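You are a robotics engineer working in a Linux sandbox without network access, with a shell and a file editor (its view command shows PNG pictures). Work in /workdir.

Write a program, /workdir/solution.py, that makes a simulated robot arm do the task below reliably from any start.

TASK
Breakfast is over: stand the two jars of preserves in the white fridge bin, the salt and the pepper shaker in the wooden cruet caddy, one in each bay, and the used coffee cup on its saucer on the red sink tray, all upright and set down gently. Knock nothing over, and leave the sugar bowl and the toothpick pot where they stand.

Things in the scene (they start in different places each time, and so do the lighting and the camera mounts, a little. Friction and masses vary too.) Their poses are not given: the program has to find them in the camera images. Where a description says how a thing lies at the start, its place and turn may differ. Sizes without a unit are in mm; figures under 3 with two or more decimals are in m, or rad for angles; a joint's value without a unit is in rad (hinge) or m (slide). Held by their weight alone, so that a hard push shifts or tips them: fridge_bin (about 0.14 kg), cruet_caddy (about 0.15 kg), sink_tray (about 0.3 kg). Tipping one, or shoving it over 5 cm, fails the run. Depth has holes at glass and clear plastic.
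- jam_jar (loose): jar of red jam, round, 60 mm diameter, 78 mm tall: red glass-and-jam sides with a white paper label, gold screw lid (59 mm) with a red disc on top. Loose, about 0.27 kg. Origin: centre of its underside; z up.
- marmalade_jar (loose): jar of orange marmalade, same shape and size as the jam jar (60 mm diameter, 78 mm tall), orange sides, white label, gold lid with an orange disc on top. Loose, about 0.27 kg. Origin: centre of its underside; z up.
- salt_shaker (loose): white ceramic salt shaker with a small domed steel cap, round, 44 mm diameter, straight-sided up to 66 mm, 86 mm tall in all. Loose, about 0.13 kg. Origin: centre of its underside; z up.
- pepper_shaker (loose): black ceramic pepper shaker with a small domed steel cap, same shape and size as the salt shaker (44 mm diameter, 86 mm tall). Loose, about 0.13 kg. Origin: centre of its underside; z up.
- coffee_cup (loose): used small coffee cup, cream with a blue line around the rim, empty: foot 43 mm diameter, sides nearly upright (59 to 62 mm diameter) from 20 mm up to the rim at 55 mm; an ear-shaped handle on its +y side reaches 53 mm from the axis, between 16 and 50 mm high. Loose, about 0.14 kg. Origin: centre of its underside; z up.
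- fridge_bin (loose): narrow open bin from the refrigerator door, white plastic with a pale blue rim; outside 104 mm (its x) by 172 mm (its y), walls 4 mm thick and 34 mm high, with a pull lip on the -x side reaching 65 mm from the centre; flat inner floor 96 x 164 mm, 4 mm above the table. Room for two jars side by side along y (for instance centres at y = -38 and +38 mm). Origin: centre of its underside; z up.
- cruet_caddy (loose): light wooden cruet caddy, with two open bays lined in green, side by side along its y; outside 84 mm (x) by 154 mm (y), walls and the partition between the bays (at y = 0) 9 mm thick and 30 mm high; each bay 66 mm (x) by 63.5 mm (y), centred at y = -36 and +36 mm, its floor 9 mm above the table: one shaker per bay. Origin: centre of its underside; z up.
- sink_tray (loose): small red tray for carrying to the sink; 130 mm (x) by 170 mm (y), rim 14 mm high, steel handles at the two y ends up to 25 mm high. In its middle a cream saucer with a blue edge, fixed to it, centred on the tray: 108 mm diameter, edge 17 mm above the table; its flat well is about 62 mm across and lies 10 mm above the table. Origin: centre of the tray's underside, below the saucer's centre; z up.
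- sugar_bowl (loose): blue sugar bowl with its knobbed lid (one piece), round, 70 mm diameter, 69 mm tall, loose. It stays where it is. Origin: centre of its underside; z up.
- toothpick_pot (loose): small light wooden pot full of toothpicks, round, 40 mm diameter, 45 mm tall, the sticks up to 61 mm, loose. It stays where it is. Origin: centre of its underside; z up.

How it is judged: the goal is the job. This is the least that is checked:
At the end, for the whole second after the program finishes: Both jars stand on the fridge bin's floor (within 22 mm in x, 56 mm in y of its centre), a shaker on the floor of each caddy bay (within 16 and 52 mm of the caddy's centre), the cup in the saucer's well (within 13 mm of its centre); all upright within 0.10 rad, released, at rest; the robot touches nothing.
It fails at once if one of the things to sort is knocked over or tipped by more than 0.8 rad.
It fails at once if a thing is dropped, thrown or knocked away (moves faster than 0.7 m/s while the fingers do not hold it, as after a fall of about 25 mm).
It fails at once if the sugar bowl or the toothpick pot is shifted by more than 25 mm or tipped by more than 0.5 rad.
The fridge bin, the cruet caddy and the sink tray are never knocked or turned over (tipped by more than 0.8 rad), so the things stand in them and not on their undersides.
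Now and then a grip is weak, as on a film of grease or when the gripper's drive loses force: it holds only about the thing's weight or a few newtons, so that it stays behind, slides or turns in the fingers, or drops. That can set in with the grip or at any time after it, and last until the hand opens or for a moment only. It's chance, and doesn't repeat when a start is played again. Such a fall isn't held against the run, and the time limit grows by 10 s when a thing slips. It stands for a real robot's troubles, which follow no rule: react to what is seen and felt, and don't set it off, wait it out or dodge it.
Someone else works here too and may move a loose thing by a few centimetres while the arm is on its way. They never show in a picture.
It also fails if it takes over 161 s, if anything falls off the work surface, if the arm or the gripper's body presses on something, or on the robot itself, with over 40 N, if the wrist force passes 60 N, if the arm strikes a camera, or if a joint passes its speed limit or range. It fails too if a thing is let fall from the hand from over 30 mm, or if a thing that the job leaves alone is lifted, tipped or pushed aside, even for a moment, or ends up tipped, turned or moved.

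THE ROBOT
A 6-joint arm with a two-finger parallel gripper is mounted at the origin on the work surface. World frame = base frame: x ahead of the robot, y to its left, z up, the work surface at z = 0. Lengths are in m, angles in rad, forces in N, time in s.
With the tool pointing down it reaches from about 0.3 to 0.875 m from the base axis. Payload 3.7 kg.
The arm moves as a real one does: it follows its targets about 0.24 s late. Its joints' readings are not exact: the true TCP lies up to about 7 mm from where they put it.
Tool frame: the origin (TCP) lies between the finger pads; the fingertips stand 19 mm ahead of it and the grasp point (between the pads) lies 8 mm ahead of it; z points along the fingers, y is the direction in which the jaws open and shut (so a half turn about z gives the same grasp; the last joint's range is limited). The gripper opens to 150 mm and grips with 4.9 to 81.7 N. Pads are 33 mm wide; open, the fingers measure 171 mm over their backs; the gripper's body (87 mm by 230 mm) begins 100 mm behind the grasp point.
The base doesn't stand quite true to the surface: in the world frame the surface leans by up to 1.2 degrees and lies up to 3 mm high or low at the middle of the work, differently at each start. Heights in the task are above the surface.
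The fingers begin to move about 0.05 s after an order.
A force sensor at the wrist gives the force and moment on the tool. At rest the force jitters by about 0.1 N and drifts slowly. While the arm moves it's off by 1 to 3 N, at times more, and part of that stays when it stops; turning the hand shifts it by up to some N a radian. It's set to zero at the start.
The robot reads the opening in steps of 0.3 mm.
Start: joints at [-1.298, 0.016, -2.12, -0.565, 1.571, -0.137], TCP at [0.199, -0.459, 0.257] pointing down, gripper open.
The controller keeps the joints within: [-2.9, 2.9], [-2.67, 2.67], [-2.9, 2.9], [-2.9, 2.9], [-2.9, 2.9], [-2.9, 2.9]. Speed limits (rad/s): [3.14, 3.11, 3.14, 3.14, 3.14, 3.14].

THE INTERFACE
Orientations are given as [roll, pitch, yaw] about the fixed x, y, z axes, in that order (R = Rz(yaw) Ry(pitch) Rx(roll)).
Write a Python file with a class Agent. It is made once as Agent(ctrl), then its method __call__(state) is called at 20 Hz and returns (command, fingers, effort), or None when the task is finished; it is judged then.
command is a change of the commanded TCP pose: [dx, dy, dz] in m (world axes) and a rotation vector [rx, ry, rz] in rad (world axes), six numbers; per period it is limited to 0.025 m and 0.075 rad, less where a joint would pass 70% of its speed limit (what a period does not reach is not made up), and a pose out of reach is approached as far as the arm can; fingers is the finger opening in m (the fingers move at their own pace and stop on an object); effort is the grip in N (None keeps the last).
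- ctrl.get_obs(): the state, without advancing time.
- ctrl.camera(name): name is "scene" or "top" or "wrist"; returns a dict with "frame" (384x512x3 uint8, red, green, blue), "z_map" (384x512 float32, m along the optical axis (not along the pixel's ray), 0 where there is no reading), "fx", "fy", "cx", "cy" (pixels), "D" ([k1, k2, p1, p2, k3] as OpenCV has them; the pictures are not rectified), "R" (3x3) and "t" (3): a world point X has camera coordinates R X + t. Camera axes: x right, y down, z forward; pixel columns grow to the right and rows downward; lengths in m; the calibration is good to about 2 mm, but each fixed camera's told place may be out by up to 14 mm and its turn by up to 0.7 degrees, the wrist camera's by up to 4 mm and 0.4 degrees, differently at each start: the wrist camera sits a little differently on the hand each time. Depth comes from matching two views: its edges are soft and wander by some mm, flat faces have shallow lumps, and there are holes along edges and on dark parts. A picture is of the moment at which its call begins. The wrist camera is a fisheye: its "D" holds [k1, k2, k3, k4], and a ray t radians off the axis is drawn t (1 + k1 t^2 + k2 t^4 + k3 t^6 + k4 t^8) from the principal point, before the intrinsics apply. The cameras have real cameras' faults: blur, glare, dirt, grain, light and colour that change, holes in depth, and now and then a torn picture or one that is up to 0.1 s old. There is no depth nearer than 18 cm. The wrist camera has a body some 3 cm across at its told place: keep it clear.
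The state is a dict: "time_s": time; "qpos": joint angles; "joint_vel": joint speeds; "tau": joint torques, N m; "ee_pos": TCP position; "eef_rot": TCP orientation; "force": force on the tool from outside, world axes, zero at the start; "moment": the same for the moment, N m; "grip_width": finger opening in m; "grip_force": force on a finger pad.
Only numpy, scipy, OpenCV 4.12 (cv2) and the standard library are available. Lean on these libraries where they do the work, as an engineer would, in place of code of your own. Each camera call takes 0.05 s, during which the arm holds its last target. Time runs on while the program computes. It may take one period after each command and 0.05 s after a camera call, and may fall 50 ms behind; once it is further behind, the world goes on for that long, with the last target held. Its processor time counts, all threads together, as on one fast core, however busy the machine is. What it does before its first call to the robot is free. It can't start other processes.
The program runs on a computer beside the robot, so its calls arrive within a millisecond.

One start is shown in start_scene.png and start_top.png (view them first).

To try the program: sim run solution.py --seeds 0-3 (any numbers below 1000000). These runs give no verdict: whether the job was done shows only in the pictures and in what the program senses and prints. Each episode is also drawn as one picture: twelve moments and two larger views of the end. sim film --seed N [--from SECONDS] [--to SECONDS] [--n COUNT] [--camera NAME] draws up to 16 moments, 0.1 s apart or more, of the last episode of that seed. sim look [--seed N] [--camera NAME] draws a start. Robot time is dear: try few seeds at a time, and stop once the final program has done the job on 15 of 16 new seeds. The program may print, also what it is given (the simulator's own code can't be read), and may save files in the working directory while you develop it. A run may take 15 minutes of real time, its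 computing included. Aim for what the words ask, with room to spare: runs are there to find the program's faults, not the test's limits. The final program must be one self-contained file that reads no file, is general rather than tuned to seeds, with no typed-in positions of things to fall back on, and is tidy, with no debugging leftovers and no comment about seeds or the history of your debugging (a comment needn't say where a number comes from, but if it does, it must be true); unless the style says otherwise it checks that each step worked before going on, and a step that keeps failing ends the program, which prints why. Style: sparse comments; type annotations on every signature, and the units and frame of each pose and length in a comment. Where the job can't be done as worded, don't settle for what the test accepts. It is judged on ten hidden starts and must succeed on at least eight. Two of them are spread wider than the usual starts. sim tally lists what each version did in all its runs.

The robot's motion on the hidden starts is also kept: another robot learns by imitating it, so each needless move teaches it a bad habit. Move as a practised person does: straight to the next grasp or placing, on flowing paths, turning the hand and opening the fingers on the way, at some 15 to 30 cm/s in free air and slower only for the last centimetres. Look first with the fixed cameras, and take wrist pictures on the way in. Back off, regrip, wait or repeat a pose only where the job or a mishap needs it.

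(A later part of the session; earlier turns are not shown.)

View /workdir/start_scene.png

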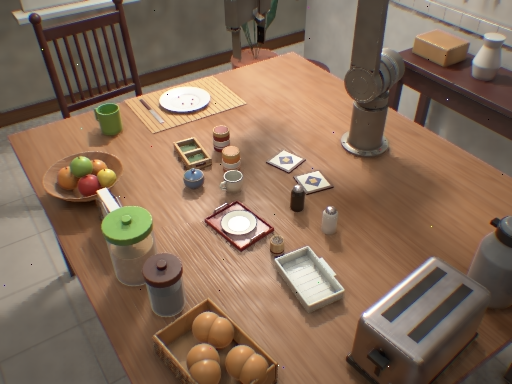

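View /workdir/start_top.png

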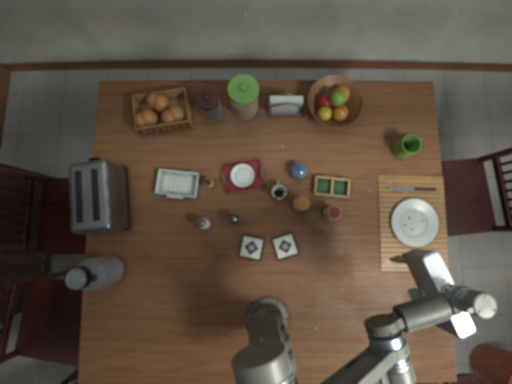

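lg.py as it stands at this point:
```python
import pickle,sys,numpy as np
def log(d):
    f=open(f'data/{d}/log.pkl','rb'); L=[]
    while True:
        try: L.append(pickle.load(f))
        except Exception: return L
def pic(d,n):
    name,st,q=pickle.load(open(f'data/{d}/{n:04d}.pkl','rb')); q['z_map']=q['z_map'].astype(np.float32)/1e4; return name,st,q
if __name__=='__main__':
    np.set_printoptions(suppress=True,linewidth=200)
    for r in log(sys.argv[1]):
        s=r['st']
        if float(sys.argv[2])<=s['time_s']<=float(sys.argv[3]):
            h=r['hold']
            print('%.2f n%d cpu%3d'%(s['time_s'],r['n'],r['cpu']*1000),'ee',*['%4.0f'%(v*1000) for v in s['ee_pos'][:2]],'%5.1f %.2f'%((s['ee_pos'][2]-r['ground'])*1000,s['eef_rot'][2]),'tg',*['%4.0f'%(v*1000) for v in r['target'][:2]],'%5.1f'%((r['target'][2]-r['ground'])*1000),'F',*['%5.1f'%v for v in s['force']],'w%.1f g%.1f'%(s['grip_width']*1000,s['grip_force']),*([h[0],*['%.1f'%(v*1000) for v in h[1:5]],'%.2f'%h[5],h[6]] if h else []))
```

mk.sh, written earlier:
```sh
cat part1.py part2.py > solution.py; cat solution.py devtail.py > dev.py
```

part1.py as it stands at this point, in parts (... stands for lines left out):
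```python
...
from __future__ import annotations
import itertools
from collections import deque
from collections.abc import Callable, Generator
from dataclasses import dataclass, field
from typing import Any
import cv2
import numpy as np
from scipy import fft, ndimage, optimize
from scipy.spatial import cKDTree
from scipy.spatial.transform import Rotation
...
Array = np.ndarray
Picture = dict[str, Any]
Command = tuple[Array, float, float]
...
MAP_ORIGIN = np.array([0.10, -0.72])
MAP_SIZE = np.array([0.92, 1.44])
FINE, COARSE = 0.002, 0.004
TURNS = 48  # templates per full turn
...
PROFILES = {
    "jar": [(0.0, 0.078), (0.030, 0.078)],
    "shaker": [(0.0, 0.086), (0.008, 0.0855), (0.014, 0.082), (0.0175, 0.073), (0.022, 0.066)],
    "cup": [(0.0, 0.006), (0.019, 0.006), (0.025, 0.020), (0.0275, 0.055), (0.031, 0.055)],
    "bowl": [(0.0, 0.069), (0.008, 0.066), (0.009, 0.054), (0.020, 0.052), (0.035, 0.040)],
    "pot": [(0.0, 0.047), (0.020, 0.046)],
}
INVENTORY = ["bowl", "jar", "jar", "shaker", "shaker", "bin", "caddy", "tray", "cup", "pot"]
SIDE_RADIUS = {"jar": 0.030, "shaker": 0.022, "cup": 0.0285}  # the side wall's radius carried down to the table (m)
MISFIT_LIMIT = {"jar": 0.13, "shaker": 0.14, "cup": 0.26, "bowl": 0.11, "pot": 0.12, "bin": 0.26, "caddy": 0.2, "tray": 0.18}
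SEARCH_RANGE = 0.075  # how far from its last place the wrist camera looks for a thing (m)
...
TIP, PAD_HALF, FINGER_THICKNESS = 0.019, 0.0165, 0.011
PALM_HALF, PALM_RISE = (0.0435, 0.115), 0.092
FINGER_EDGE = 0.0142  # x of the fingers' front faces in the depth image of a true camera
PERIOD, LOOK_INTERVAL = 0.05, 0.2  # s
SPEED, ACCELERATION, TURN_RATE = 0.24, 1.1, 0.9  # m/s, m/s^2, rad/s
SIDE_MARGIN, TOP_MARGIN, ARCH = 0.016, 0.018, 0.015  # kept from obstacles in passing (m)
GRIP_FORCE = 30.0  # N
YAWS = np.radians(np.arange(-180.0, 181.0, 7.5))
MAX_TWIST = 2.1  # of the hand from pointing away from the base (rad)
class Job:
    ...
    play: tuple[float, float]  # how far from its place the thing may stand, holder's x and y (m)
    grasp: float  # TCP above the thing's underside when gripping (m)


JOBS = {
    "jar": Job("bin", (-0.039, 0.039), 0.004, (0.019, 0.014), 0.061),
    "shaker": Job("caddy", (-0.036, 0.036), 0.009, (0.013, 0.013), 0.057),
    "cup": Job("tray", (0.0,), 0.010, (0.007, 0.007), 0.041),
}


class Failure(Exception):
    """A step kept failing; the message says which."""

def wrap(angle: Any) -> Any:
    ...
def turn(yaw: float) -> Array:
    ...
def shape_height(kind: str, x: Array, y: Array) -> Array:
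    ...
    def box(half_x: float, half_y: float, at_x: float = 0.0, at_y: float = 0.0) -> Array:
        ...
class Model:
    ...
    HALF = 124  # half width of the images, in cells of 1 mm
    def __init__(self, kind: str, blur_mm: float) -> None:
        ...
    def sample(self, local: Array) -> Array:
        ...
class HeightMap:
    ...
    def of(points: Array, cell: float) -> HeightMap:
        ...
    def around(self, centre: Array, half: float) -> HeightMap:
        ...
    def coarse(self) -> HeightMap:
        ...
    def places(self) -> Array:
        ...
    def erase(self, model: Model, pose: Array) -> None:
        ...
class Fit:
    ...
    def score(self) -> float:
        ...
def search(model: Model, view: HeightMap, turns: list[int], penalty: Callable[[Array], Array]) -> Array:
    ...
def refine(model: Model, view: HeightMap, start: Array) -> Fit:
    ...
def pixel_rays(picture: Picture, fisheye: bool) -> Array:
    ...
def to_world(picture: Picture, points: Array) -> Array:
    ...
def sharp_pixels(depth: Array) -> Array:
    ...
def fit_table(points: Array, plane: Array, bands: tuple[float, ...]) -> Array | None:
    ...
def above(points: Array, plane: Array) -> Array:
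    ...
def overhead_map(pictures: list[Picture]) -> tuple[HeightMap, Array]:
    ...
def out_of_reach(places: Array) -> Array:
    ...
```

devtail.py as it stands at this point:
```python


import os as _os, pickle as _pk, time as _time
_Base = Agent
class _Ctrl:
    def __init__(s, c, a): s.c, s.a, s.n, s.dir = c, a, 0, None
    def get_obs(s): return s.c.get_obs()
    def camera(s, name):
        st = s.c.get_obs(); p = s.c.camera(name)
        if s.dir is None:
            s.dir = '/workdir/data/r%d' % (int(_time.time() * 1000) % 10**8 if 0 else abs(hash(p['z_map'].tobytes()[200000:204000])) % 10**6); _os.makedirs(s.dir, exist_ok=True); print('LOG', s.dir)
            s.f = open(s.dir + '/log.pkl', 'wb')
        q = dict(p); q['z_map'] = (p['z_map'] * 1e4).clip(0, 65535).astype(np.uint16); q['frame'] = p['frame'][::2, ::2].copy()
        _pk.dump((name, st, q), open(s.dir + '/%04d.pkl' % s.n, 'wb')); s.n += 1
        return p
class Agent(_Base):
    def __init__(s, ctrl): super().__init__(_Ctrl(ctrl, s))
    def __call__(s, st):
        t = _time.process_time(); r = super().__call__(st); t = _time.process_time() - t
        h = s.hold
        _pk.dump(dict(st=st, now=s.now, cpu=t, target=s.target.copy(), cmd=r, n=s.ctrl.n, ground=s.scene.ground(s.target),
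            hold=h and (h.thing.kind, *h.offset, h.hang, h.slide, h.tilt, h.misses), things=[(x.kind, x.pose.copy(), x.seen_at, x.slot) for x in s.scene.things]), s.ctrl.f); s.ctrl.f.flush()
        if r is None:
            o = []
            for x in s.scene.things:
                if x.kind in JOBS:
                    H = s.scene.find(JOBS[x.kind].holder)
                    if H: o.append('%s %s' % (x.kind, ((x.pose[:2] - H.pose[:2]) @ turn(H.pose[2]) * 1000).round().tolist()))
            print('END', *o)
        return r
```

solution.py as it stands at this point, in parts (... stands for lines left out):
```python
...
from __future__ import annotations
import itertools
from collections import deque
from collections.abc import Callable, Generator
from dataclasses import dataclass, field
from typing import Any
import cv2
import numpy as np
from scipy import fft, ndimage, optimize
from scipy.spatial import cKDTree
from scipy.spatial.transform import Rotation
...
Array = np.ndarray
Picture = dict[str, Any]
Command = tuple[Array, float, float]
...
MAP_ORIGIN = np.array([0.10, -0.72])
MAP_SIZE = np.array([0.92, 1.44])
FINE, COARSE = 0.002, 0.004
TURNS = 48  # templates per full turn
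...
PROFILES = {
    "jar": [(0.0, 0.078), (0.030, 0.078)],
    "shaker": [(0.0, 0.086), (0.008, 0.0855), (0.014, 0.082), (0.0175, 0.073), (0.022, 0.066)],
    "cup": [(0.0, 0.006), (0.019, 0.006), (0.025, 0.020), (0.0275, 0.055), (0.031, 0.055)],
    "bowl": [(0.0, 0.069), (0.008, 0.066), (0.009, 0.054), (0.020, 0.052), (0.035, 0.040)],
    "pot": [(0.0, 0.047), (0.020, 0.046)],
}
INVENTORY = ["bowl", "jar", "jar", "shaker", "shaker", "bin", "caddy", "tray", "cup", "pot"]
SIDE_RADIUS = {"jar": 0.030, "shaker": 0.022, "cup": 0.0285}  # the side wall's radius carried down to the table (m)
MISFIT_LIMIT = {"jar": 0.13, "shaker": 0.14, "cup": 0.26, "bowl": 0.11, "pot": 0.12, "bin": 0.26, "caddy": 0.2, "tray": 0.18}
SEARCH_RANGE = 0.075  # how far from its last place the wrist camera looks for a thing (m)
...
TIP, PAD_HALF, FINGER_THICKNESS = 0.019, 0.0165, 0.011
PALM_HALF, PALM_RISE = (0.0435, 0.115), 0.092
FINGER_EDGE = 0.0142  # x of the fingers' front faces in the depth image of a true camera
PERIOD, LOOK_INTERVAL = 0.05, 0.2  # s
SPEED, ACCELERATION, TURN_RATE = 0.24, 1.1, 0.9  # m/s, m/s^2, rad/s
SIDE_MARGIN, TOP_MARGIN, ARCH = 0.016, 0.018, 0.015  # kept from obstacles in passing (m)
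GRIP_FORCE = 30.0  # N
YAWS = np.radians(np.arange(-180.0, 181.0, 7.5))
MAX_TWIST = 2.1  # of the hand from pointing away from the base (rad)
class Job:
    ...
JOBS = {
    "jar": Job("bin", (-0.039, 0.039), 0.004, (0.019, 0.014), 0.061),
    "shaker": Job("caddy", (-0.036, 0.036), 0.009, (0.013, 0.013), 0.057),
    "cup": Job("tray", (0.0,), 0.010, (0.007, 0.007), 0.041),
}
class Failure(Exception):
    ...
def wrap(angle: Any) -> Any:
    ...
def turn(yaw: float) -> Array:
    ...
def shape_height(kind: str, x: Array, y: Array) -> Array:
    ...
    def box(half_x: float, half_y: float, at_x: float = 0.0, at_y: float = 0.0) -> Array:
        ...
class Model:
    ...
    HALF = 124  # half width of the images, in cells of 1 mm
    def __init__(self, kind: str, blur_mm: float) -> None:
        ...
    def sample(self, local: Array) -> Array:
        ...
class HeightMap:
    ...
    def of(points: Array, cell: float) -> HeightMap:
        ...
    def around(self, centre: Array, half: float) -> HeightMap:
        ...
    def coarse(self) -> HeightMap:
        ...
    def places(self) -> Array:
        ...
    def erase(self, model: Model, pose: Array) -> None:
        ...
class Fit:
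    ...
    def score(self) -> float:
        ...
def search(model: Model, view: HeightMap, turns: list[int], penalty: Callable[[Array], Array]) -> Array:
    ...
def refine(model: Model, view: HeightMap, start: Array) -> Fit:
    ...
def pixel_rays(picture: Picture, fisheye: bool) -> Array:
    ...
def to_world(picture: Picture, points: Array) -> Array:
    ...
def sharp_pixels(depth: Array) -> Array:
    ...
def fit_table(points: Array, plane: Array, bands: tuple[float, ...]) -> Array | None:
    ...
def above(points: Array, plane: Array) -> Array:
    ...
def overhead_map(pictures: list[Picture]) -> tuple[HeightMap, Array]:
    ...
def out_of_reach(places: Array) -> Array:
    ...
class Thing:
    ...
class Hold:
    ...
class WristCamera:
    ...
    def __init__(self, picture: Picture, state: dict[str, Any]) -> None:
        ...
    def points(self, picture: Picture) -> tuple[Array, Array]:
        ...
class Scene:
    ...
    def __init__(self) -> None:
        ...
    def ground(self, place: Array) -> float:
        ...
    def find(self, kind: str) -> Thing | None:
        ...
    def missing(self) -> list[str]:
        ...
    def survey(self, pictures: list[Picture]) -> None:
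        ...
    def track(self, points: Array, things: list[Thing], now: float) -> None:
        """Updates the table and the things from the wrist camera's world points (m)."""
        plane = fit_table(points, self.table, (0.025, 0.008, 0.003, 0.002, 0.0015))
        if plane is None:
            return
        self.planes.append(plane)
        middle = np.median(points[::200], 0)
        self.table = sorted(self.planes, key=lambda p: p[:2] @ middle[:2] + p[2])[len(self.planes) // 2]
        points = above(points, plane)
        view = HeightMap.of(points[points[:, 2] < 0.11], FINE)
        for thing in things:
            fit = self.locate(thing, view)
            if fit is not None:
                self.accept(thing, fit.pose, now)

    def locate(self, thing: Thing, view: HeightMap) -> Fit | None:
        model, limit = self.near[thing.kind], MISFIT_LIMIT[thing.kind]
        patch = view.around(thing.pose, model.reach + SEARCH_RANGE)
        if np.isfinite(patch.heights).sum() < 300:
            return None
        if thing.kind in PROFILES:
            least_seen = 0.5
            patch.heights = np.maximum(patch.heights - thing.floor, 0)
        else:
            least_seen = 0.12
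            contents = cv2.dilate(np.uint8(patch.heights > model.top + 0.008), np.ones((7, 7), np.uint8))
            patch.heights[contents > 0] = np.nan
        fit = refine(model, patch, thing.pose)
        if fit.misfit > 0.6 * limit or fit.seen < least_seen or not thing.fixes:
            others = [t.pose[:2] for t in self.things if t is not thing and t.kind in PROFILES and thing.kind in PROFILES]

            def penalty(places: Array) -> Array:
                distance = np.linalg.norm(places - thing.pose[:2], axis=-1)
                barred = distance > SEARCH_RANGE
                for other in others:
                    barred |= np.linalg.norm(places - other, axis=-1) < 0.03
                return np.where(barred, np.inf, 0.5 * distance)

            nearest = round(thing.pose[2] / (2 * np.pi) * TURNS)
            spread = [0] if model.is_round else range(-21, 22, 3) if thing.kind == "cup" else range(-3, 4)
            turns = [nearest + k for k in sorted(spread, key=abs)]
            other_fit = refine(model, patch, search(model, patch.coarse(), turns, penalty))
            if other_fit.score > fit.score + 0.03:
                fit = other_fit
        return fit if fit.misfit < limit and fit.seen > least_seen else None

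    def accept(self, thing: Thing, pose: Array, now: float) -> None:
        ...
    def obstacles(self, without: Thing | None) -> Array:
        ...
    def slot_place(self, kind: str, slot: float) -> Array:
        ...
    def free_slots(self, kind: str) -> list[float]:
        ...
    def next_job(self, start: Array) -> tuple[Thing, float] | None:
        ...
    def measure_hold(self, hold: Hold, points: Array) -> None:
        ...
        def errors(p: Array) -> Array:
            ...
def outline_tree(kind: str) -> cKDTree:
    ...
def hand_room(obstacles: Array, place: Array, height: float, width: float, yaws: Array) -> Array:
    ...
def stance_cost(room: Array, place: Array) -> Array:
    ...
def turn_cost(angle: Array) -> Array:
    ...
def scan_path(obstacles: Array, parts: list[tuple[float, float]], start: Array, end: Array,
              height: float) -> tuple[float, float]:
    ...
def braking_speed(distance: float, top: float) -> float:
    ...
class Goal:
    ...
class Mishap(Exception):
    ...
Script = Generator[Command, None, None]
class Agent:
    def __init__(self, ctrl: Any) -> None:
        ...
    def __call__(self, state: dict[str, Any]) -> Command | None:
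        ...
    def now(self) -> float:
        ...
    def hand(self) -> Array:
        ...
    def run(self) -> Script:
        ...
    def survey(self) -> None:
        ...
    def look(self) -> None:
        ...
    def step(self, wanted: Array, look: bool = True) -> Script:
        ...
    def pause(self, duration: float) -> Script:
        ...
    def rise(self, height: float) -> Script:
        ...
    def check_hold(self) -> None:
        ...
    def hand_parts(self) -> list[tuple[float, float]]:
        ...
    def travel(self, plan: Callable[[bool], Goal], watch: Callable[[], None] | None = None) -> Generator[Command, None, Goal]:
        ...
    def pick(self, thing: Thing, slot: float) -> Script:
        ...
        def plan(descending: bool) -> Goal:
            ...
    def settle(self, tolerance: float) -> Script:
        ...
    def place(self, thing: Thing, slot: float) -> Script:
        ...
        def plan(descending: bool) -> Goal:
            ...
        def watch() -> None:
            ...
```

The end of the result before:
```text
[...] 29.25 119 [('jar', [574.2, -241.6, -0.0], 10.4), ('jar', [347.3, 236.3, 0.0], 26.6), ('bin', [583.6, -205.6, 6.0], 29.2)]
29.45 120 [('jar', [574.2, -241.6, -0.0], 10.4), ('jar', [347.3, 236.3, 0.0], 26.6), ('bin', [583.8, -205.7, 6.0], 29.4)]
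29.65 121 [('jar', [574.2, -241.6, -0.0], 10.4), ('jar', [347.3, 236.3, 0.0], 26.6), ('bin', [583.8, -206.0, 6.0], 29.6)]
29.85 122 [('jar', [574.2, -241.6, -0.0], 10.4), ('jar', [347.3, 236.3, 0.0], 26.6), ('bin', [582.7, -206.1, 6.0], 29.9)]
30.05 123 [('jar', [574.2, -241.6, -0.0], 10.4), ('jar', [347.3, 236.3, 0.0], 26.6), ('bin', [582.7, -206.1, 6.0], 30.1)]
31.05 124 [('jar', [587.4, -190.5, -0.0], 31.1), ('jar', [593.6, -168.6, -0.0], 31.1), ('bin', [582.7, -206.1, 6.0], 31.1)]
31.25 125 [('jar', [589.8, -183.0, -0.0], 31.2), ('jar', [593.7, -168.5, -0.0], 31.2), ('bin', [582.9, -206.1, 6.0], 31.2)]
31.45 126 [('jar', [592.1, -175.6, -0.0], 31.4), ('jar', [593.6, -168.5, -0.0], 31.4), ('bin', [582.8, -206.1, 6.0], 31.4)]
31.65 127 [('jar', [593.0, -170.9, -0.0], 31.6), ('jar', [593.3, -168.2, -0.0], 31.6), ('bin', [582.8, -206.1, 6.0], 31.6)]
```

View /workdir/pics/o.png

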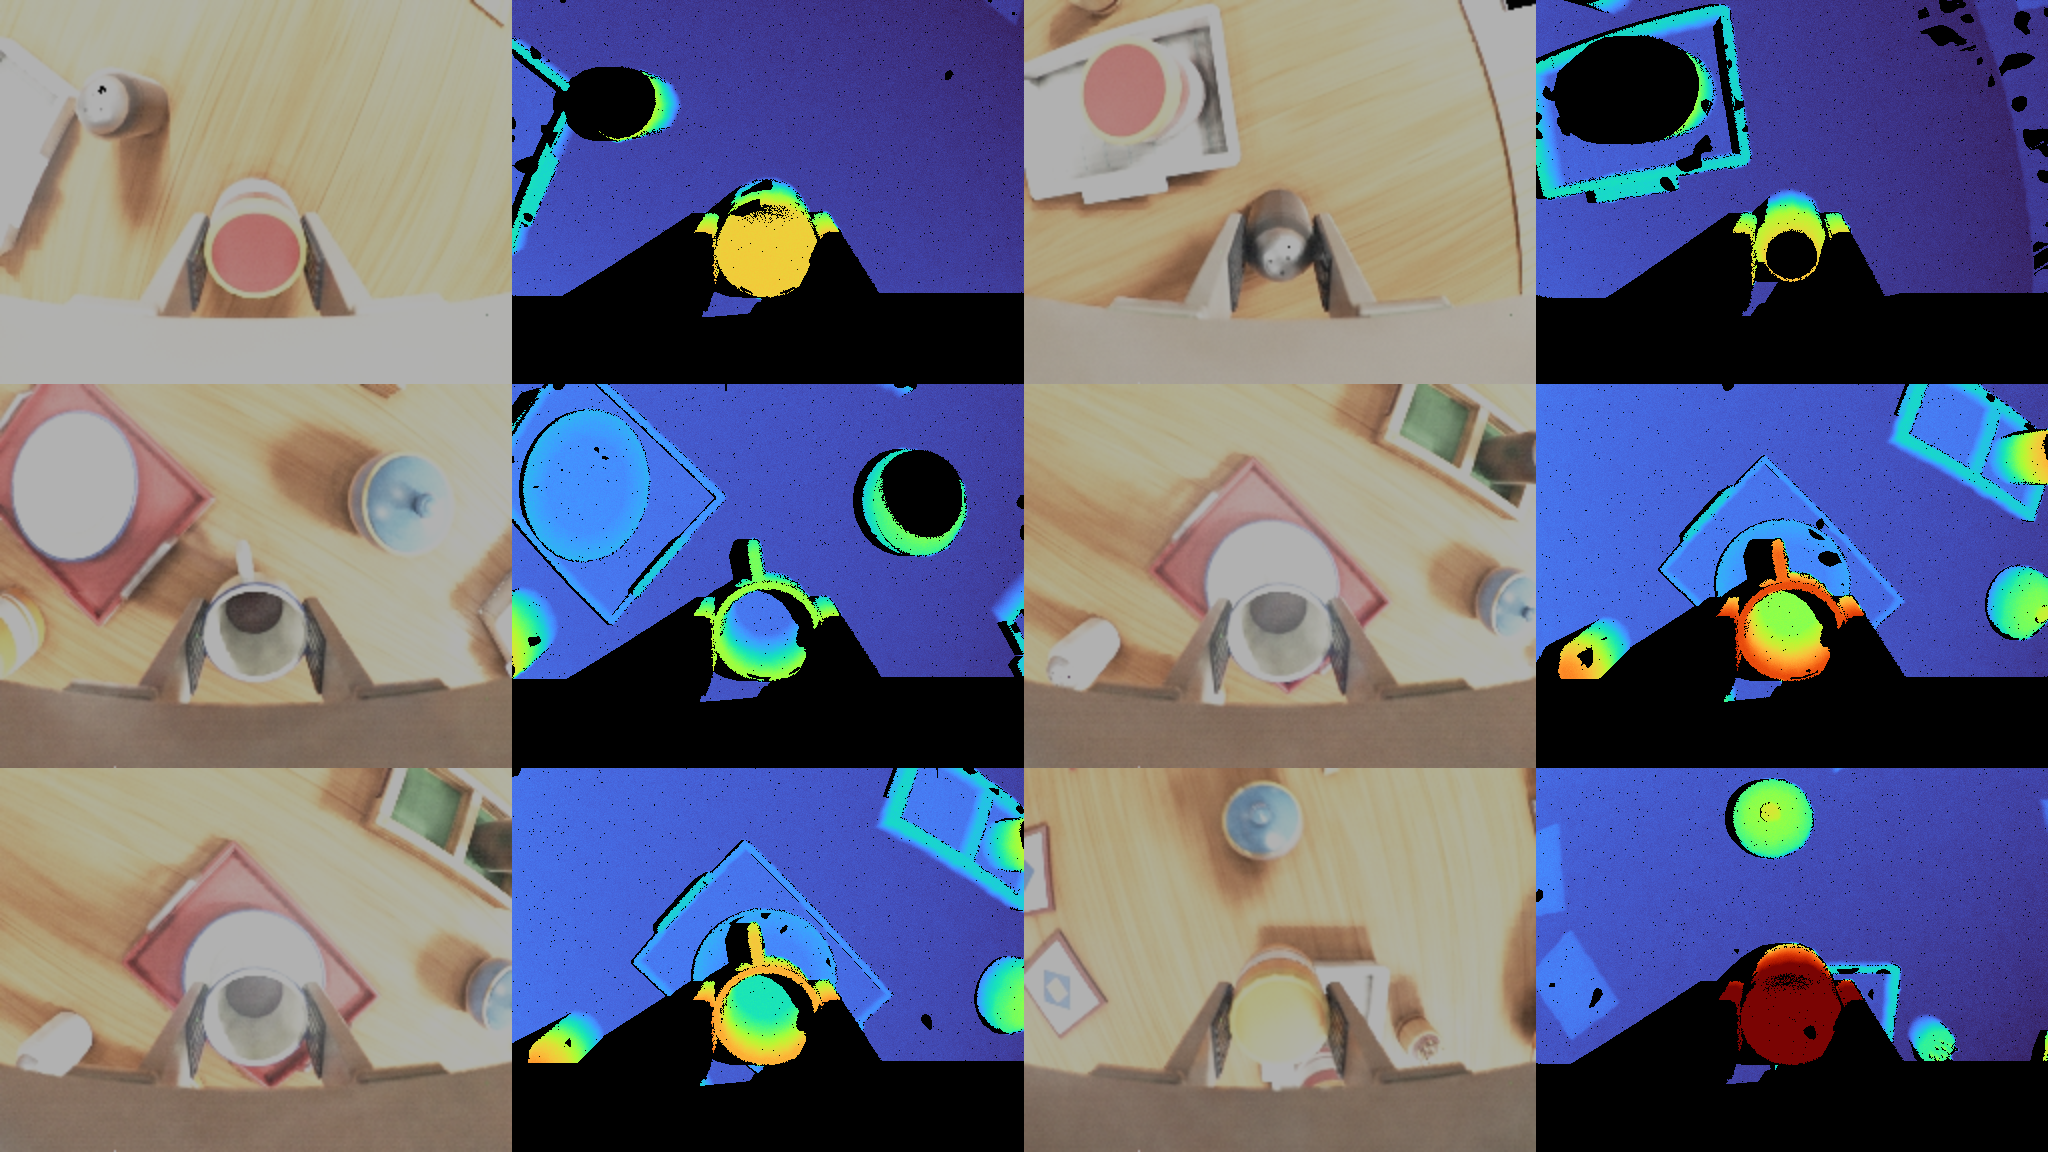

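```bash
cd /workdir; cat > t4.py <<'E'
from lg import *
from solution import *
L=log('r799115')
_,st,c=pic('r799115',0); cam=WristCamera(c,st)
def rim(i,xy):
    _,st,c=pic('r799115',i); W,H=cam.points(c); pl=fit_table(W,np.zeros(3),(0.025,0.008,0.003,0.002,0.0015)); P=above(W,pl)
    r=np.linalg.norm(P[:,:2]-xy,axis=1)
    a=P[(r>0.027)&(r<0.031)&(P[:,2]<0.08),2]; b=P[(r<0.015)&(P[:,2]<0.08),2]
    print(i,st['time_s'],pl.round(4),'rim',np.percentile(a,80).round(4) if len(a) else 0,'mid',np.median(b).round(4) if len(b) else 0)
for i in (58,59,60,61): rim(i,[.466,.066])
for i in (62,63,64,65,71,72,73,74,75): rim(i,[.477,.225])
E
python3 t4.py; sim film --seed 0 --from 16.6 --to 18.4 --n 6 --camera wrist
```

```text
58 13.65 [-0.0083  0.0201  0.0053] rim 0.0546 mid 0.0057
59 13.85 [-0.0088  0.0198  0.0055] rim 0.0547 mid 0.0057
60 14.05 [-0.009   0.0208  0.0056] rim 0.0547 mid 0.0057
61 14.25 [-0.0099  0.0217  0.0061] rim 0.0546 mid 0.0055
62 15.0 [-0.0093  0.0217  0.0059] rim 0.0102 mid 0.0096
63 15.2 [-0.0105  0.0221  0.0065] rim 0.0101 mid 0.0093
64 15.4 [-0.0089  0.0205  0.0056] rim 0.0105 mid 0.0098
65 15.6 [-0.0087  0.02    0.0053] rim 0.0106 mid 0.01
71 18.05 [-0.01    0.0183  0.0049] rim 0.0599 mid 0.0107
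72 18.25 [-0.0099  0.0184  0.0048] rim 0.0599 mid 0.0107
73 18.45 [-0.0099  0.0184  0.0048] rim 0.06 mid 0.0108
74 18.65 [-0.0101  0.018   0.0049] rim 0.06 mid 0.0106
75 18.85 [-0.0109  0.017   0.0052] rim 0.0598 mid 0.0107
picture: /workdir/pics/part_0_0.png
```

```bash
cd /workdir; python3 - <<'E'
s=open('part2.py').read()
s=s.replace("fit = self.locate(thing, view)","fit = self.locate(thing, view, things)")
s=s.replace("def locate(self, thing: Thing, view: HeightMap)","def locate(self, thing: Thing, view: HeightMap, standing: list[Thing])")
a=s.index("        fit = refine(model, patch, thing.pose)"); b=s.index("            nearest = round(")
s=s[:a]+'''        others = [t.pose[:2] for t in standing if t is not thing and t.kind in PROFILES and thing.kind in PROFILES]

        def penalty(places: Array) -> Array:
            distance = np.linalg.norm(places - thing.pose[:2], axis=-1)
            barred = distance > SEARCH_RANGE
            for other in others:
                barred |= np.linalg.norm(places - other, axis=-1) < 0.035
            return np.where(barred, np.inf, 0.5 * distance)

        fit = refine(model, patch, thing.pose)
        if fit.misfit > 0.6 * limit or fit.seen < least_seen or not thing.fixes:
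'''+s[b:]
s=s.replace("        return fit if fit.misfit < limit and fit.seen > least_seen else None","        return fit if fit.misfit < limit and fit.seen > least_seen and np.isfinite(penalty(fit.pose[:2])) else None")
open('part2.py','w').write(s)
s=open('part1.py').read()
s=s.replace('Job("tray", (0.0,), 0.010','Job("tray", (0.0,), 0.005')
open('part1.py','w').write(s)
s=open('devtail.py').read()
s=s.replace("        h = s.hold\n","""        h = s.hold
        for x in s.scene.things:
            o = getattr(x, 'old', None)
            if o is not None and x.slot == o[2] and o[1] > 0 and np.linalg.norm(x.pose[:2] - o[0][:2]) > 0.008: print('%.1f JUMP' % s.now, x.kind, ((x.pose - o[0]) * 1000).round().tolist(), 'last seen %.1f' % o[1])
            x.old = (x.pose.copy(), x.seen_at, x.slot)
        if h and (abs(h.slide) > 0.003 or abs(h.tilt) > 0.12 or h.misses or st['grip_force'] < 20) and getattr(s, 'pn', 0) != s.ctrl.n:
            s.pn = s.ctrl.n; print('%.2f HOLD' % s.now, h.thing.kind, 'slide %.1f tilt %.2f miss %d g %.1f w %.1f' % (h.slide * 1000, h.tilt, h.misses, st['grip_force'], st['grip_width'] * 1000))
""")
open('devtail.py','w').write(s)
E
sh mk.sh; sim run dev.py --seeds 1-6
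```

```text
seed 1: ran (33.27 s, 0.07 s of it while the program computed)
  peaks (forces smoothed over 0.04 s; joint_speed as a share of its limit): {'wrist_N': 7.67, 'joint_speed': 0.37}
  printed:
    LOG /workdir/data/r364406
    5.3 touch shaker at -0.0 4.7729168806465925
    11.5 touch shaker at 0.0 4.76915788889499
    18.6 touch cup at 0.0 4.4618872829102365
    25.4 touch jar at 0.1 7.615458618790051
    31.0 touch jar at 0.3 6.491889687058397
    END jar [1.0, -38.0] jar [0.0, 37.0] shaker [-0.0, -37.0] shaker [1.0, 35.0] cup [1.0, 0.0]
seed 2: ran (33.7 s, 0.1 s of it while the program computed)
  peaks (forces smoothed over 0.04 s; joint_speed as a share of its limit): {'wrist_N': 6.48, 'joint_speed': 0.45}; upsets: ['jam_jar was moved 19 mm at 4.4 s']
  printed:
    LOG /workdir/data/r430907
    4.7 JUMP jar [17.0, -9.0, 0.0] last seen 4.5
    7.3 touch jar at 0.1 7.930732755343821
    12.6 touch shaker at -0.1 4.723501202223588
    18.6 touch cup at -0.1 4.606974989802986
    25.4 touch jar at 0.1 6.0924377014596995
    31.4 touch shaker at -0.0 4.765034268182875
    END jar [2.0, 43.0] jar [-0.0, -40.0] shaker [-0.0, 36.0] shaker [-2.0, -38.0] cup [-3.0, -2.0]
seed 3: ran (32.92 s, 0.17 s of it while the program computed)
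  peaks (forces smoothed over 0.04 s; joint_speed as a share of its limit): {'wrist_N': 8.05, 'joint_speed': 0.27}; upsets: ['jam_jar was moved 25 mm at 0.7 s']
  printed:
    LOG /workdir/data/r574437
    1.1 JUMP jar [-6.0, 11.0, -0.0] last seen 0.4
    1.3 JUMP jar [-6.0, 11.0, 0.0] last seen 1.0
    6.9 touch jar at 0.0 6.000975852532579
    13.2 touch cup at -0.1 5.695542936654862
    18.8 touch jar at 0.0 4.710099005383737
    24.7 touch shaker at 0.1 5.379059265477592
    30.7 touch shaker at 0.0 6.229487642055006
    END jar [2.0, 37.0] jar [1.0, -39.0] shaker [-1.0, -35.0] shaker [-1.0, 36.0] cup [1.0, -1.0]
seed 4: ran (29.6 s, 0.2 s of it while the program computed)
  peaks (forces smoothed over 0.04 s; joint_speed as a share of its limit): {'wrist_N': 7.09, 'joint_speed': 0.32}
  printed:
    LOG /workdir/data/r415481
    5.5 touch cup at 1.2 4.420280484450983
    11.8 touch shaker at 0.0 6.336362136685146
    16.5 touch shaker at 0.1 5.547799357243235
    21.8 touch jar at -0.0 4.762474810685555
    27.4 touch jar at 0.1 3.809013080456292
    END jar [-1.0, -38.0] jar [0.0, 39.0] shaker [1.0, 37.0] shaker [0.0, -36.0] cup [1.0, 2.0]
seed 5: ran (33.22 s, 0.12 s of it while the program computed)
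  peaks (forces smoothed over 0.04 s; joint_speed as a share of its limit): {'wrist_N': 7.19, 'joint_speed': 0.37}
  printed:
    LOG /workdir/data/r146181
    5.5 touch jar at 0.0 6.465419016339076
    12.4 touch shaker at -0.1 5.019358350973121
    17.7 touch shaker at 0.0 5.283556653163377
    24.3 touch cup at 0.1 6.081274841981524
    31.0 touch jar at 0.2 3.161386967843061
    END jar [1.0, -39.0] jar [1.0, 40.0] shaker [0.0, -36.0] shaker [1.0, 34.0] cup [-1.0, 1.0]
seed 6: ran (39.27 s, 0.22 s of it while the program computed)
  peaks (forces smoothed over 0.04 s; joint_speed as a share of its limit): {'wrist_N': 7.9, 'joint_speed': 0.29}
  printed:
    LOG /workdir/data/r409206
    3.17 HOLD shaker slide -0.4 tilt -0.01 miss 0 g 9.0 w 43.5
    3.32 HOLD shaker slide 1.0 tilt -0.00 miss 0 g 8.9 w 43.5
    3.52 HOLD shaker slide 18.1 tilt -0.01 miss 0 g 8.2 w 41.1
    3.6 s, shaker: it slipped out of the fingers
    3.6 JUMP shaker [3.0, 13.0, 0.0] last seen 2.3
    3.7 JUMP shaker [6.0, -6.0, -0.0] last seen 2.3
    10.8 touch shaker at 0.0 5.49408643632047
    16.6 touch shaker at -0.1 5.701634358183108
    23.8 touch jar at 0.1 4.277571657743216
    30.4 touch cup at 0.1 5.224621567366654
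    37.0 touch jar at 0.1 4.0993724399482705
    END jar [1.0, -39.0] jar [1.0, 37.0] shaker [2.0, 36.0] shaker [0.0, -36.0] cup [1.0, -2.0]
seed 1 drawn, picture: /workdir/pics/film_21_1.png
seed 2 drawn, picture: /workdir/pics/film_21_2.png
seed 3 drawn, picture: /workdir/pics/film_21_3.png
seed 4 drawn, picture: /workdir/pics/film_21_4.png
seed 5 drawn, picture: /workdir/pics/film_21_5.png
seed 6 drawn, picture: /workdir/pics/film_21_6.png
6 run
```

```bash
cd /workdir; python3 lg.py r409206 2.7 7.5;  sim film --seed 6 --from 3.0 --to 6.0 --n 12 --camera wrist
```

```bash
cd /workdir; python3 lg.py r430907 3.6 7.0 | head -0; python3 lg.py r430907 1.6 5.2 | cut -c1-110
```

```text
2.72 n14 cpu  0 ee  407 -306  60.6 -1.18 tg  407 -305  58.4 F   0.3   0.2  -0.3 w72.1 g0.0
2.77 n14 cpu  0 ee  407 -306  60.3 -1.18 tg  407 -305  58.4 F  -0.1   0.2  -0.1 w65.0 g0.0
2.82 n14 cpu  0 ee  407 -306  60.1 -1.18 tg  407 -305  58.4 F  -0.0  -0.2   0.3 w56.9 g0.0
2.87 n14 cpu  0 ee  407 -306  59.9 -1.18 tg  407 -305  58.4 F  -0.2  -0.0   0.1 w48.3 g0.0
2.92 n14 cpu  0 ee  407 -306  59.8 -1.18 tg  407 -305  58.4 F  -0.3   0.7   2.4 w43.5 g30.0
2.97 n14 cpu  0 ee  407 -306  59.8 -1.18 tg  407 -305  58.4 F  -0.2   0.7   2.9 w43.5 g30.0
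3.02 n14 cpu  0 ee  407 -306  59.8 -1.18 tg  407 -305  61.1 F  -0.1   1.0   3.9 w43.5 g30.0 shaker -0.7 -0.0 59.8 0.0 0.00 0
3.07 n15 cpu 74 ee  407 -306  59.7 -1.18 tg  407 -305  76.5 F  -0.1  -0.1   0.7 w43.2 g22.4 shaker -0.0 -0.1 59.8 -0.4 -0.01 0
3.17 n15 cpu  0 ee  407 -306  59.5 -1.18 tg  407 -305  81.5 F   0.6   0.1   1.1 w43.5 g9.0 shaker -0.0 -0.1 59.8 -0.4 -0.01 0
3.22 n15 cpu  1 ee  406 -305  59.5 -1.18 tg  407 -303  87.2 F   0.7  -0.1  -0.7 w43.5 g8.9 shaker -0.0 -0.1 59.8 -0.4 -0.01 0
3.27 n16 cpu 90 ee  405 -304  60.8 -1.18 tg  409 -287 101.6 F  -0.8  -0.1  -2.0 w43.5 g8.9 shaker 0.7 -0.3 59.8 1.0 -0.00 0
3.37 n16 cpu  0 ee  405 -305  70.6 -1.18 tg  410 -278 109.2 F  -0.7   0.9  -0.1 w43.5 g8.9 shaker 0.7 -0.3 59.8 1.0 -0.00 0
3.42 n16 cpu  1 ee  406 -304  76.1 -1.18 tg  412 -269 116.8 F  -0.7  -0.4   0.2 w43.2 g8.9 shaker 0.7 -0.3 59.8 1.0 -0.00 0
3.47 n17 cpu 75 ee  406 -302  81.8 -1.18 tg  414 -251 132.0 F  -0.8   0.7   5.7 w41.1 g8.2 shaker 0.5 -0.2 59.8 18.1 -0.01 0
3.57 n17 cpu  0 ee  410 -292  97.4 -1.18 tg  415 -244 140.3 F  -1.8  -2.1   4.9 w23.2 g4.8
3.62 n17 cpu  0 ee  411 -285 104.0 -1.18 tg  416 -240 149.0 F  -0.4  -1.2   1.1 w8.6 g0.0
3.67 n18 cpu 79 ee  411 -277 110.4 -1.18 tg  416 -240 162.6 F  -1.3   0.0  -1.8 w12.5 g0.0
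3.77 n18 cpu  0 ee  413 -261 125.9 -1.18 tg  416 -240 166.7 F  -0.8  -0.1   1.2 w27.7 g0.0
3.82 n18 cpu  0 ee  414 -255 133.4 -1.18 tg  416 -240 168.1 F   0.0  -0.3   0.4 w36.4 g0.0
3.87 n19 cpu 57 ee  414 -251 140.8 -1.18 tg  416 -240 168.4 F   0.1   0.9  -1.3 w45.3 g0.0
3.97 n19 cpu  0 ee  415 -246 154.5 -1.18 tg  416 -240 168.4 F   0.5   1.4   0.5 w62.9 g0.0
4.02 n19 cpu  0 ee  416 -245 159.5 -1.18 tg  416 -240 168.4 F  -0.0  -0.3   0.2 w71.8 g0.0
4.07 n20 cpu 85 ee  416 -244 163.1 -1.18 tg  416 -240 168.6 F  -0.6  -0.2   0.6 w80.5 g0.0
4.17 n20 cpu  0 ee  416 -242 166.1 -1.18 tg  416 -240 168.6 F  -0.1   0.4   0.0 w96.3 g0.0
4.22 n20 cpu  0 ee  415 -242 166.7 -1.18 tg  416 -240 168.6 F   0.0   0.1   0.2 w98.6 g0.0
4.27 n21 cpu 58 ee  415 -241 167.3 -1.18 tg  416 -249 162.2 F   0.1   0.1   0.4 w99.5 g0.0
4.37 n21 cpu  0 ee  415 -241 168.0 -1.18 tg  416 -256 157.4 F   0.0   0.4  -0.1 w99.8 g0.0
4.42 n21 cpu  0 ee  416 -241 168.3 -1.18 tg  416 -265 151.8 F  -0.2   0.6   0.2 w96.3 g0.0
4.47 n22 cpu 56 ee  416 -242 168.2 -1.18 tg  415 -284 143.0 F  -0.0   0.9   0.4 w89.1 g0.0
4.57 n22 cpu  1 ee  417 -250 164.0 -1.18 tg  415 -291 138.7 F   0.2  -0.2   0.9 w77.8 g0.0
4.62 n22 cpu  0 ee  416 -255 160.4 -1.18 tg  415 -295 132.6 F   0.1   1.1   0.6 w76.6 g0.0
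4.67 n23 cpu 58 ee  416 -261 156.3 -1.18 tg  415 -297 116.6 F  -0.4  -0.4   1.5 w76.3 g0.0
4.77 n23 cpu  0 ee  416 -276 147.1 -1.18 tg  415 -297 108.6 F   0.7  -1.6   0.5 w76.0 g0.0
4.82 n23 cpu  0 ee  416 -282 142.3 -1.18 tg  415 -297 100.6 F   0.6  -0.2   0.7 w76.0 g0.0
4.87 n24 cpu 52 ee  416 -287 136.9 -1.18 tg  415 -298  84.5 F   0.9  -0.5   0.3 w76.0 g0.0
4.97 n24 cpu  0 ee  417 -294 123.0 -1.18 tg  415 -298  78.4 F   0.7  -0.5   0.1 w76.0 g0.0
5.02 n24 cpu  0 ee  416 -295 115.6 -1.18 tg  415 -298  73.5 F   0.6   0.9   0.6 w76.0 g0.0
5.07 n25 cpu 48 ee  416 -297 108.1 -1.18 tg  415 -298  65.5 F   0.4  -0.5   0.6 w76.0 g0.0
5.17 n25 cpu  0 ee  416 -298  92.7 -1.18 tg  415 -298  63.2 F  -0.1   0.0  -0.9 w76.0 g0.0
5.22 n25 cpu  0 ee  415 -298  86.1 -1.18 tg  415 -298  61.4 F  -1.1   0.1  -1.4 w76.0 g0.0
5.27 n26 cpu 46 ee  415 -298  80.4 -1.18 tg  415 -298  58.5 F  -0.4  -0.3  -1.5 w76.0 g0.0
5.37 n26 cpu  0 ee  415 -298  71.2 -1.18 tg  415 -298  58.5 F   0.8  -0.3  -1.2 w76.0 g0.0
5.42 n26 cpu  0 ee  415 -298  67.9 -1.18 tg  415 -298  58.5 F   0.1  -0.5  -0.8 w76.0 g0.0
5.47 n26 cpu  0 ee  415 -299  65.4 -1.18 tg  415 -298  58.5 F   0.8   0.2   0.3 w76.0 g0.0
5.52 n26 cpu  1 ee  415 -299  63.5 -1.18 tg  415 -298  58.5 F   0.2   0.1   0.7 w76.0 g0.0
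5.57 n26 cpu  0 ee  415 -299  62.2 -1.18 tg  415 -298  58.5 F   0.3  -0.5   0.2 w76.0 g0.0
5.62 n26 cpu  0 ee  415 -299  61.4 -1.18 tg  415 -298  58.5 F   0.1   0.4   0.4 w76.0 g0.0
5.67 n26 cpu  0 ee  415 -299  60.8 -1.18 tg  415 -298  58.5 F  -0.0  -0.1   0.3 w72.1 g0.0
5.72 n26 cpu  0 ee  415 -299  60.5 -1.18 tg  415 -298  58.5 F  -0.0   0.0   0.3 w65.0 g0.0
5.77 n26 cpu  0 ee  415 -299  60.3 -1.18 tg  415 -298  58.5 F  -0.3  -0.0   0.4 w56.9 g0.0
5.82 n26 cpu  0 ee  415 -299  60.1 -1.18 tg  415 -298  58.5 F  -0.4   0.0   0.2 w48.3 g0.0
5.87 n26 cpu  0 ee  415 -299  60.0 -1.18 tg  415 -298  58.5 F  -0.3   1.0   3.0 w43.2 g30.0
5.92 n26 cpu  0 ee  415 -299  60.0 -1.18 tg  415 -298  58.5 F  -0.4   0.5   3.0 w43.2 g30.0
5.97 n26 cpu  0 ee  415 -299  60.0 -1.18 tg  415 -298  61.2 F  -0.6   0.7   3.7 w43.2 g30.0 shaker -0.9 -0.0 60.0 0.0 0.00 0
6.02 n27 cpu119 ee  415 -299  59.9 -1.18 tg  415 -298  76.7 F  -0.7   0.6   4.7 w43.2 g30.0 shaker -0.4 0.0 60.0 -0.3 -0.02 0
6.12 n27 cpu  0 ee  415 -299  59.9 -1.18 tg  415 -298  81.7 F  -0.0  -0.1   3.2 w43.2 g30.0 shaker -0.4 0.0 60.0 -0.3 -0.02 0
6.17 n27 cpu  1 ee  415 -298  59.9 -1.18 tg  415 -295  87.4 F   0.3  -0.4  -1.3 w43.2 g30.0 shaker -0.4 0.0 60.0 -0.3 -0.02 0
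6.22 n28 cpu103 ee  413 -297  61.0 -1.18 tg  417 -280 101.8 F  -1.1   0.7  -1.7 w43.2 g30.0 shaker -0.4 -0.2 60.0 -0.0 -0.02 0
6.32 n28 cpu  0 ee  413 -297  70.5 -1.18 tg  418 -271 109.4 F  -0.1   0.6  -1.3 w43.2 g30.0 shaker -0.4 -0.2 60.0 -0.0 -0.02 0
6.37 n28 cpu  0 ee  414 -297  76.1 -1.18 tg  420 -262 117.0 F  -0.3  -1.3  -1.0 w43.2 g30.0 shaker -0.4 -0.2 60.0 -0.0 -0.02 0
6.42 n29 cpu113 ee  414 -294  81.7 -1.18 tg  422 -243 132.2 F  -0.4   0.1  -1.4 w43.2 g30.0 shaker -0.4 -0.0 60.0 0.0 -0.02 0
6.52 n29 cpu  1 ee  417 -283  96.0 -1.18 tg  423 -234 139.8 F  -0.6   0.5  -1.6 w43.2 g30.0 shaker -0.4 -0.0 60.0 0.0 -0.02 0
6.57 n29 cpu  1 ee  418 -277 102.9 -1.18 tg  424 -225 147.4 F  -0.5  -2.4  -1.2 w43.2 g30.0 shaker -0.4 -0.0 60.0 0.0 -0.02 0
6.62 n30 cpu104 ee  419 -269 109.7 -1.18 tg  427 -206 162.0 F  -0.5  -2.4  -2.7 w43.2 g30.0 shaker -0.3 -0.1 60.0 0.1 -0.01 0
6.72 n30 cpu  0 ee  421 -252 125.2 -1.18 tg  428 -195 166.9 F   0.2   1.5  -0.1 w43.2 g30.0 shaker -0.3 -0.1 60.0 0.1 -0.01 0
6.77 n30 cpu  1 ee  423 -244 132.6 -1.18 tg  430 -184 170.5 F   1.0  -0.1  -1.8 w43.2 g30.0 shaker -0.3 -0.1 60.0 0.1 -0.01 0
6.82 n31 cpu109 ee  424 -235 139.6 -1.18 tg  433 -161 175.8 F   0.8  -0.5   0.6 w43.2 g30.0 shaker -0.3 -0.1 60.0 0.2 -0.01 0
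6.92 n31 cpu  1 ee  427 -215 153.6 -1.18 tg  434 -149 176.8 F   0.1  -0.7   0.1 w43.2 g30.0 shaker -0.3 -0.1 60.0 0.2 -0.01 0
6.97 n31 cpu  0 ee  428 -206 159.5 -1.18 tg  436 -137 177.4 F   0.3  -1.2   1.4 w43.2 g30.0 shaker -0.3 -0.1 60.0 0.2 -0.01 0
7.02 n32 cpu129 ee  430 -195 164.5 -1.18 tg  439 -113 178.3 F  -0.4  -0.6  -0.1 w43.2 g30.0 shaker -0.4 0.1 60.0 -0.1 -0.02 0
7.12 n32 cpu  0 ee  433 -172 171.4 -1.18 tg  440 -101 178.4 F  -0.6   1.9   0.0 w43.2 g30.0 shaker -0.4 0.1 60.0 -0.1 -0.02 0
7.17 n32 cpu  0 ee  434 -161 173.5 -1.18 tg  442  -89 178.4 F   0.2  -1.1  -0.4 w43.2 g30.0 shaker -0.4 0.1 60.0 -0.1 -0.02 0
7.22 n33 cpu 88 ee  436 -150 175.3 -1.18 tg  445  -66 178.6 F   0.4  -0.7  -2.0 w43.2 g30.0 shaker -0.5 -0.1 60.0 -0.0 -0.01 0
7.32 n33 cpu  0 ee  439 -125 177.1 -1.18 tg  446  -54 178.6 F  -0.1   2.2   0.4 w43.2 g30.0 shaker -0.5 -0.1 60.0 -0.0 -0.01 0
7.37 n33 cpu  0 ee  440 -114 177.5 -1.18 tg  448  -42 178.6 F  -0.3  -0.4   0.5 w43.2 g30.0 shaker -0.5 -0.1 60.0 -0.0 -0.01 0
7.42 n34 cpu 89 ee  441 -103 178.1 -1.18 tg  451  -18 178.9 F  -0.1   1.2   0.6 w43.2 g30.0 shaker -0.2 -0.0 60.0 0.2 -0.02 0
picture: /workdir/pics/part_1_6.png
```

```text
1.65 n11 cpu  0 ee  347 -348 124.8 -1.18 tg  351 -344  96.4 F   0.1   0.3  -0.4 w92.1 g0.0
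1.70 n11 cpu  0 ee  348 -347 122.4 -1.18 tg  351 -344  88.7 F   0.3  -0.1  -0.2 w92.1 g0.0
1.75 n12 cpu 56 ee  350 -347 119.4 -1.18 tg  351 -344  76.4 F   0.1  -0.6   0.6 w92.1 g0.0
1.85 n12 cpu  0 ee  351 -346 108.7 -1.18 tg  351 -344  72.7 F   0.5   0.0  -0.5 w92.1 g0.0
1.90 n12 cpu  0 ee  351 -346 102.5 -1.18 tg  351 -344  69.8 F  -0.6  -0.4   1.6 w92.1 g0.0
1.95 n13 cpu 54 ee  351 -345  96.4 -1.18 tg  351 -344  65.1 F  -1.4   0.0   0.2 w92.1 g0.0
2.05 n13 cpu  0 ee  351 -345  84.3 -1.18 tg  351 -344  63.7 F   0.4  -0.7  -0.3 w92.1 g0.0
2.10 n13 cpu  0 ee  351 -345  79.6 -1.18 tg  351 -344  62.9 F   0.4   0.1  -0.9 w92.1 g0.0
2.15 n14 cpu 52 ee  351 -345  75.6 -1.18 tg  351 -344  61.6 F  -0.2  -0.3  -0.6 w92.1 g0.0
2.25 n14 cpu  0 ee  351 -344  69.7 -1.18 tg  351 -344  61.6 F  -0.6  -0.5  -0.1 w92.1 g0.0
2.30 n14 cpu  0 ee  351 -344  67.7 -1.18 tg  351 -344  61.6 F   0.6   0.0  -0.2 w92.1 g0.0
2.35 n14 cpu  0 ee  351 -345  66.2 -1.18 tg  351 -344  61.6 F   0.0   0.4  -0.0 w92.1 g0.0
2.40 n14 cpu  0 ee  351 -345  65.2 -1.18 tg  351 -344  61.6 F  -0.4   0.1   0.1 w92.1 g0.0
2.45 n14 cpu  0 ee  352 -345  64.4 -1.18 tg  351 -344  61.6 F  -0.1  -0.2  -0.1 w92.1 g0.0
2.50 n14 cpu  0 ee  352 -345  63.9 -1.18 tg  351 -344  61.6 F  -0.1  -0.1  -0.1 w88.2 g0.0
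2.55 n14 cpu  0 ee  352 -345  63.6 -1.18 tg  351 -344  61.6 F  -0.1  -0.2  -0.0 w81.1 g0.0
2.60 n14 cpu  0 ee  352 -345  63.3 -1.18 tg  351 -344  61.6 F   0.1  -0.1   0.0 w72.7 g0.0
2.65 n14 cpu  0 ee  352 -345  63.2 -1.18 tg  351 -344  61.6 F   0.1   0.0  -0.2 w64.1 g0.0
2.70 n14 cpu  0 ee  352 -345  63.1 -1.18 tg  351 -344  61.6 F  -1.7   1.3   4.1 w59.3 g30.0
2.75 n14 cpu  0 ee  352 -345  63.1 -1.18 tg  351 -344  61.6 F  -1.5   1.7   4.6 w59.3 g30.0
2.80 n14 cpu  0 ee  352 -345  63.1 -1.18 tg  351 -344  64.4 F  -1.6   1.7   4.7 w59.3 g30.0 jar -0.8 -0.0 63.1
2.85 n15 cpu 98 ee  352 -345  63.0 -1.18 tg  351 -344  79.8 F  -1.8   2.0   6.2 w59.3 g30.0 jar -1.0 0.4 63.1 
2.95 n15 cpu  0 ee  352 -345  63.0 -1.18 tg  351 -344  84.7 F  -0.1  -0.6   1.2 w59.3 g30.0 jar -1.0 0.4 63.1 
3.00 n15 cpu  0 ee  351 -344  63.1 -1.18 tg  352 -342  90.4 F   0.7  -0.9  -2.6 w59.3 g30.0 jar -1.0 0.4 63.1 
3.05 n16 cpu 73 ee  350 -343  64.1 -1.18 tg  357 -326 104.7 F  -0.2  -0.5  -4.1 w59.3 g30.0 jar -0.9 0.2 63.1 
3.15 n16 cpu  0 ee  350 -343  73.6 -1.18 tg  359 -317 112.3 F   0.6  -0.5  -1.7 w59.3 g30.0 jar -0.9 0.2 63.1 
3.20 n16 cpu  0 ee  351 -342  79.0 -1.18 tg  362 -309 119.8 F  -0.8  -2.1  -2.1 w59.3 g30.0 jar -0.9 0.2 63.1 
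3.25 n17 cpu 95 ee  352 -339  84.5 -1.18 tg  367 -291 134.9 F  -1.2  -1.4  -3.3 w59.3 g30.0 jar -1.1 -0.1 63.1
3.35 n17 cpu  0 ee  356 -329  98.7 -1.18 tg  369 -282 142.4 F   1.1  -1.1  -1.1 w59.3 g30.0 jar -1.1 -0.1 63.1
3.40 n17 cpu  0 ee  358 -323 105.6 -1.18 tg  372 -273 149.9 F  -0.2  -1.2  -1.9 w59.3 g30.0 jar -1.1 -0.1 63.1
3.45 n18 cpu100 ee  360 -316 112.2 -1.18 tg  377 -255 164.1 F  -0.6   0.3  -2.6 w59.3 g30.0 jar -0.9 0.7 63.1 
3.55 n18 cpu  0 ee  366 -299 127.6 -1.18 tg  380 -244 168.8 F   1.2   1.2  -2.1 w59.3 g30.0 jar -0.9 0.7 63.1 
3.60 n18 cpu  1 ee  368 -291 134.9 -1.18 tg  384 -233 172.0 F  -0.5  -0.9  -1.7 w59.3 g30.0 jar -0.9 0.7 63.1 
3.65 n19 cpu141 ee  371 -282 141.6 -1.18 tg  390 -211 176.6 F   0.1  -2.1  -2.6 w59.3 g30.0 jar -1.1 0.7 63.1 
3.75 n19 cpu  0 ee  377 -263 155.4 -1.18 tg  394 -199 177.4 F  -0.1   1.0  -1.0 w59.3 g30.0 jar -1.1 0.7 63.1 
3.80 n19 cpu  0 ee  380 -254 161.0 -1.18 tg  397 -188 178.0 F   0.1   0.2  -0.3 w59.3 g30.0 jar -1.1 0.7 63.1 
3.85 n20 cpu 97 ee  383 -244 165.4 -1.18 tg  404 -165 178.5 F  -1.2  -0.7   0.3 w59.3 g30.0 jar -1.0 0.9 63.1 
3.95 n20 cpu  0 ee  389 -221 171.8 -1.18 tg  407 -153 178.6 F   1.6   1.4  -1.4 w59.3 g30.0 jar -1.0 0.9 63.1 
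4.00 n20 cpu  0 ee  392 -211 173.8 -1.18 tg  410 -142 178.7 F   0.7   1.1  -2.3 w59.3 g30.0 jar -1.0 0.9 63.1 
4.05 n21 cpu129 ee  395 -200 175.1 -1.18 tg  417 -119 178.8 F   2.4  -1.6  -3.7 w59.3 g30.0 jar -1.0 0.2 63.1 
4.15 n21 cpu  0 ee  402 -176 176.9 -1.18 tg  420 -107 178.8 F  -1.2   1.3  -1.8 w59.3 g30.0 jar -1.0 0.2 63.1 
4.20 n21 cpu  0 ee  405 -165 177.3 -1.18 tg  423  -95 178.8 F  -0.6  -0.2  -1.9 w59.3 g30.0 jar -1.0 0.2 63.1 
4.25 n22 cpu106 ee  408 -154 177.5 -1.18 tg  430  -72 178.5 F   0.4  -0.1  -2.0 w59.3 g30.0 jar -0.9 0.6 63.1 
4.35 n22 cpu  0 ee  415 -130 178.0 -1.18 tg  433  -61 178.3 F  -0.7   1.0  -3.3 w59.3 g30.0 jar -0.9 0.6 63.1 
4.40 n22 cpu  0 ee  418 -119 178.0 -1.18 tg  436  -49 178.1 F  -1.7  -1.0  -2.8 w59.3 g30.0 jar -0.9 0.6 63.1 
4.45 n23 cpu 95 ee  421 -108 177.7 -1.18 tg  443  -26 177.8 F  -0.0   0.6  -2.8 w59.3 g30.0 jar -0.8 0.3 63.1 
4.55 n23 cpu  0 ee  427  -84 177.9 -1.18 tg  446  -15 177.6 F   0.0   1.6  -3.1 w59.3 g30.0 jar -0.8 0.3 63.1 
4.60 n23 cpu  0 ee  430  -73 177.9 -1.18 tg  449   -3 177.5 F   0.1  -0.6  -1.5 w59.3 g30.0 jar -0.8 0.3 63.1 
4.65 n24 cpu119 ee  433  -62 177.7 -1.18 tg  455   20 177.5 F  -0.0  -1.2  -1.1 w59.3 g30.0 jar -0.9 -0.4 63.1
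4.75 n24 cpu  0 ee  440  -38 177.6 -1.18 tg  459   32 177.4 F   1.4   0.6  -2.0 w59.3 g30.0 jar -0.9 -0.4 63.1
4.80 n24 cpu  0 ee  443  -27 177.5 -1.18 tg  462   43 177.4 F   0.6   0.3  -3.1 w59.3 g30.0 jar -0.9 -0.4 63.1
4.85 n25 cpu112 ee  446  -15 177.3 -1.18 tg  468   66 177.5 F   0.0   0.9  -3.5 w59.3 g30.0 jar -0.8 0.1 63.1 
4.95 n25 cpu  0 ee  453    8 177.4 -1.18 tg  471   78 177.4 F   0.2   0.8  -3.4 w59.3 g30.0 jar -0.8 0.1 63.1 
5.00 n25 cpu  1 ee  456   19 177.4 -1.18 tg  475   90 177.4 F  -1.2  -1.4  -5.5 w59.3 g30.0 jar -0.8 0.1 63.1 
5.05 n26 cpu 97 ee  459   31 177.3 -1.18 tg  481  113 177.5 F  -1.5  -0.2  -3.4 w59.3 g30.0 jar -0.9 0.8 63.1 
5.15 n26 cpu  0 ee  466   54 177.5 -1.18 tg  484  124 174.7 F  -0.8  -0.4  -3.2 w59.3 g30.0 jar -0.9 0.8 63.1 
5.20 n26 cpu  1 ee  469   65 177.4 -1.18 tg  487  135 170.8 F   0.5  -0.8  -4.3 w59.3 g30.0 jar -0.9 0.8 63.1
```

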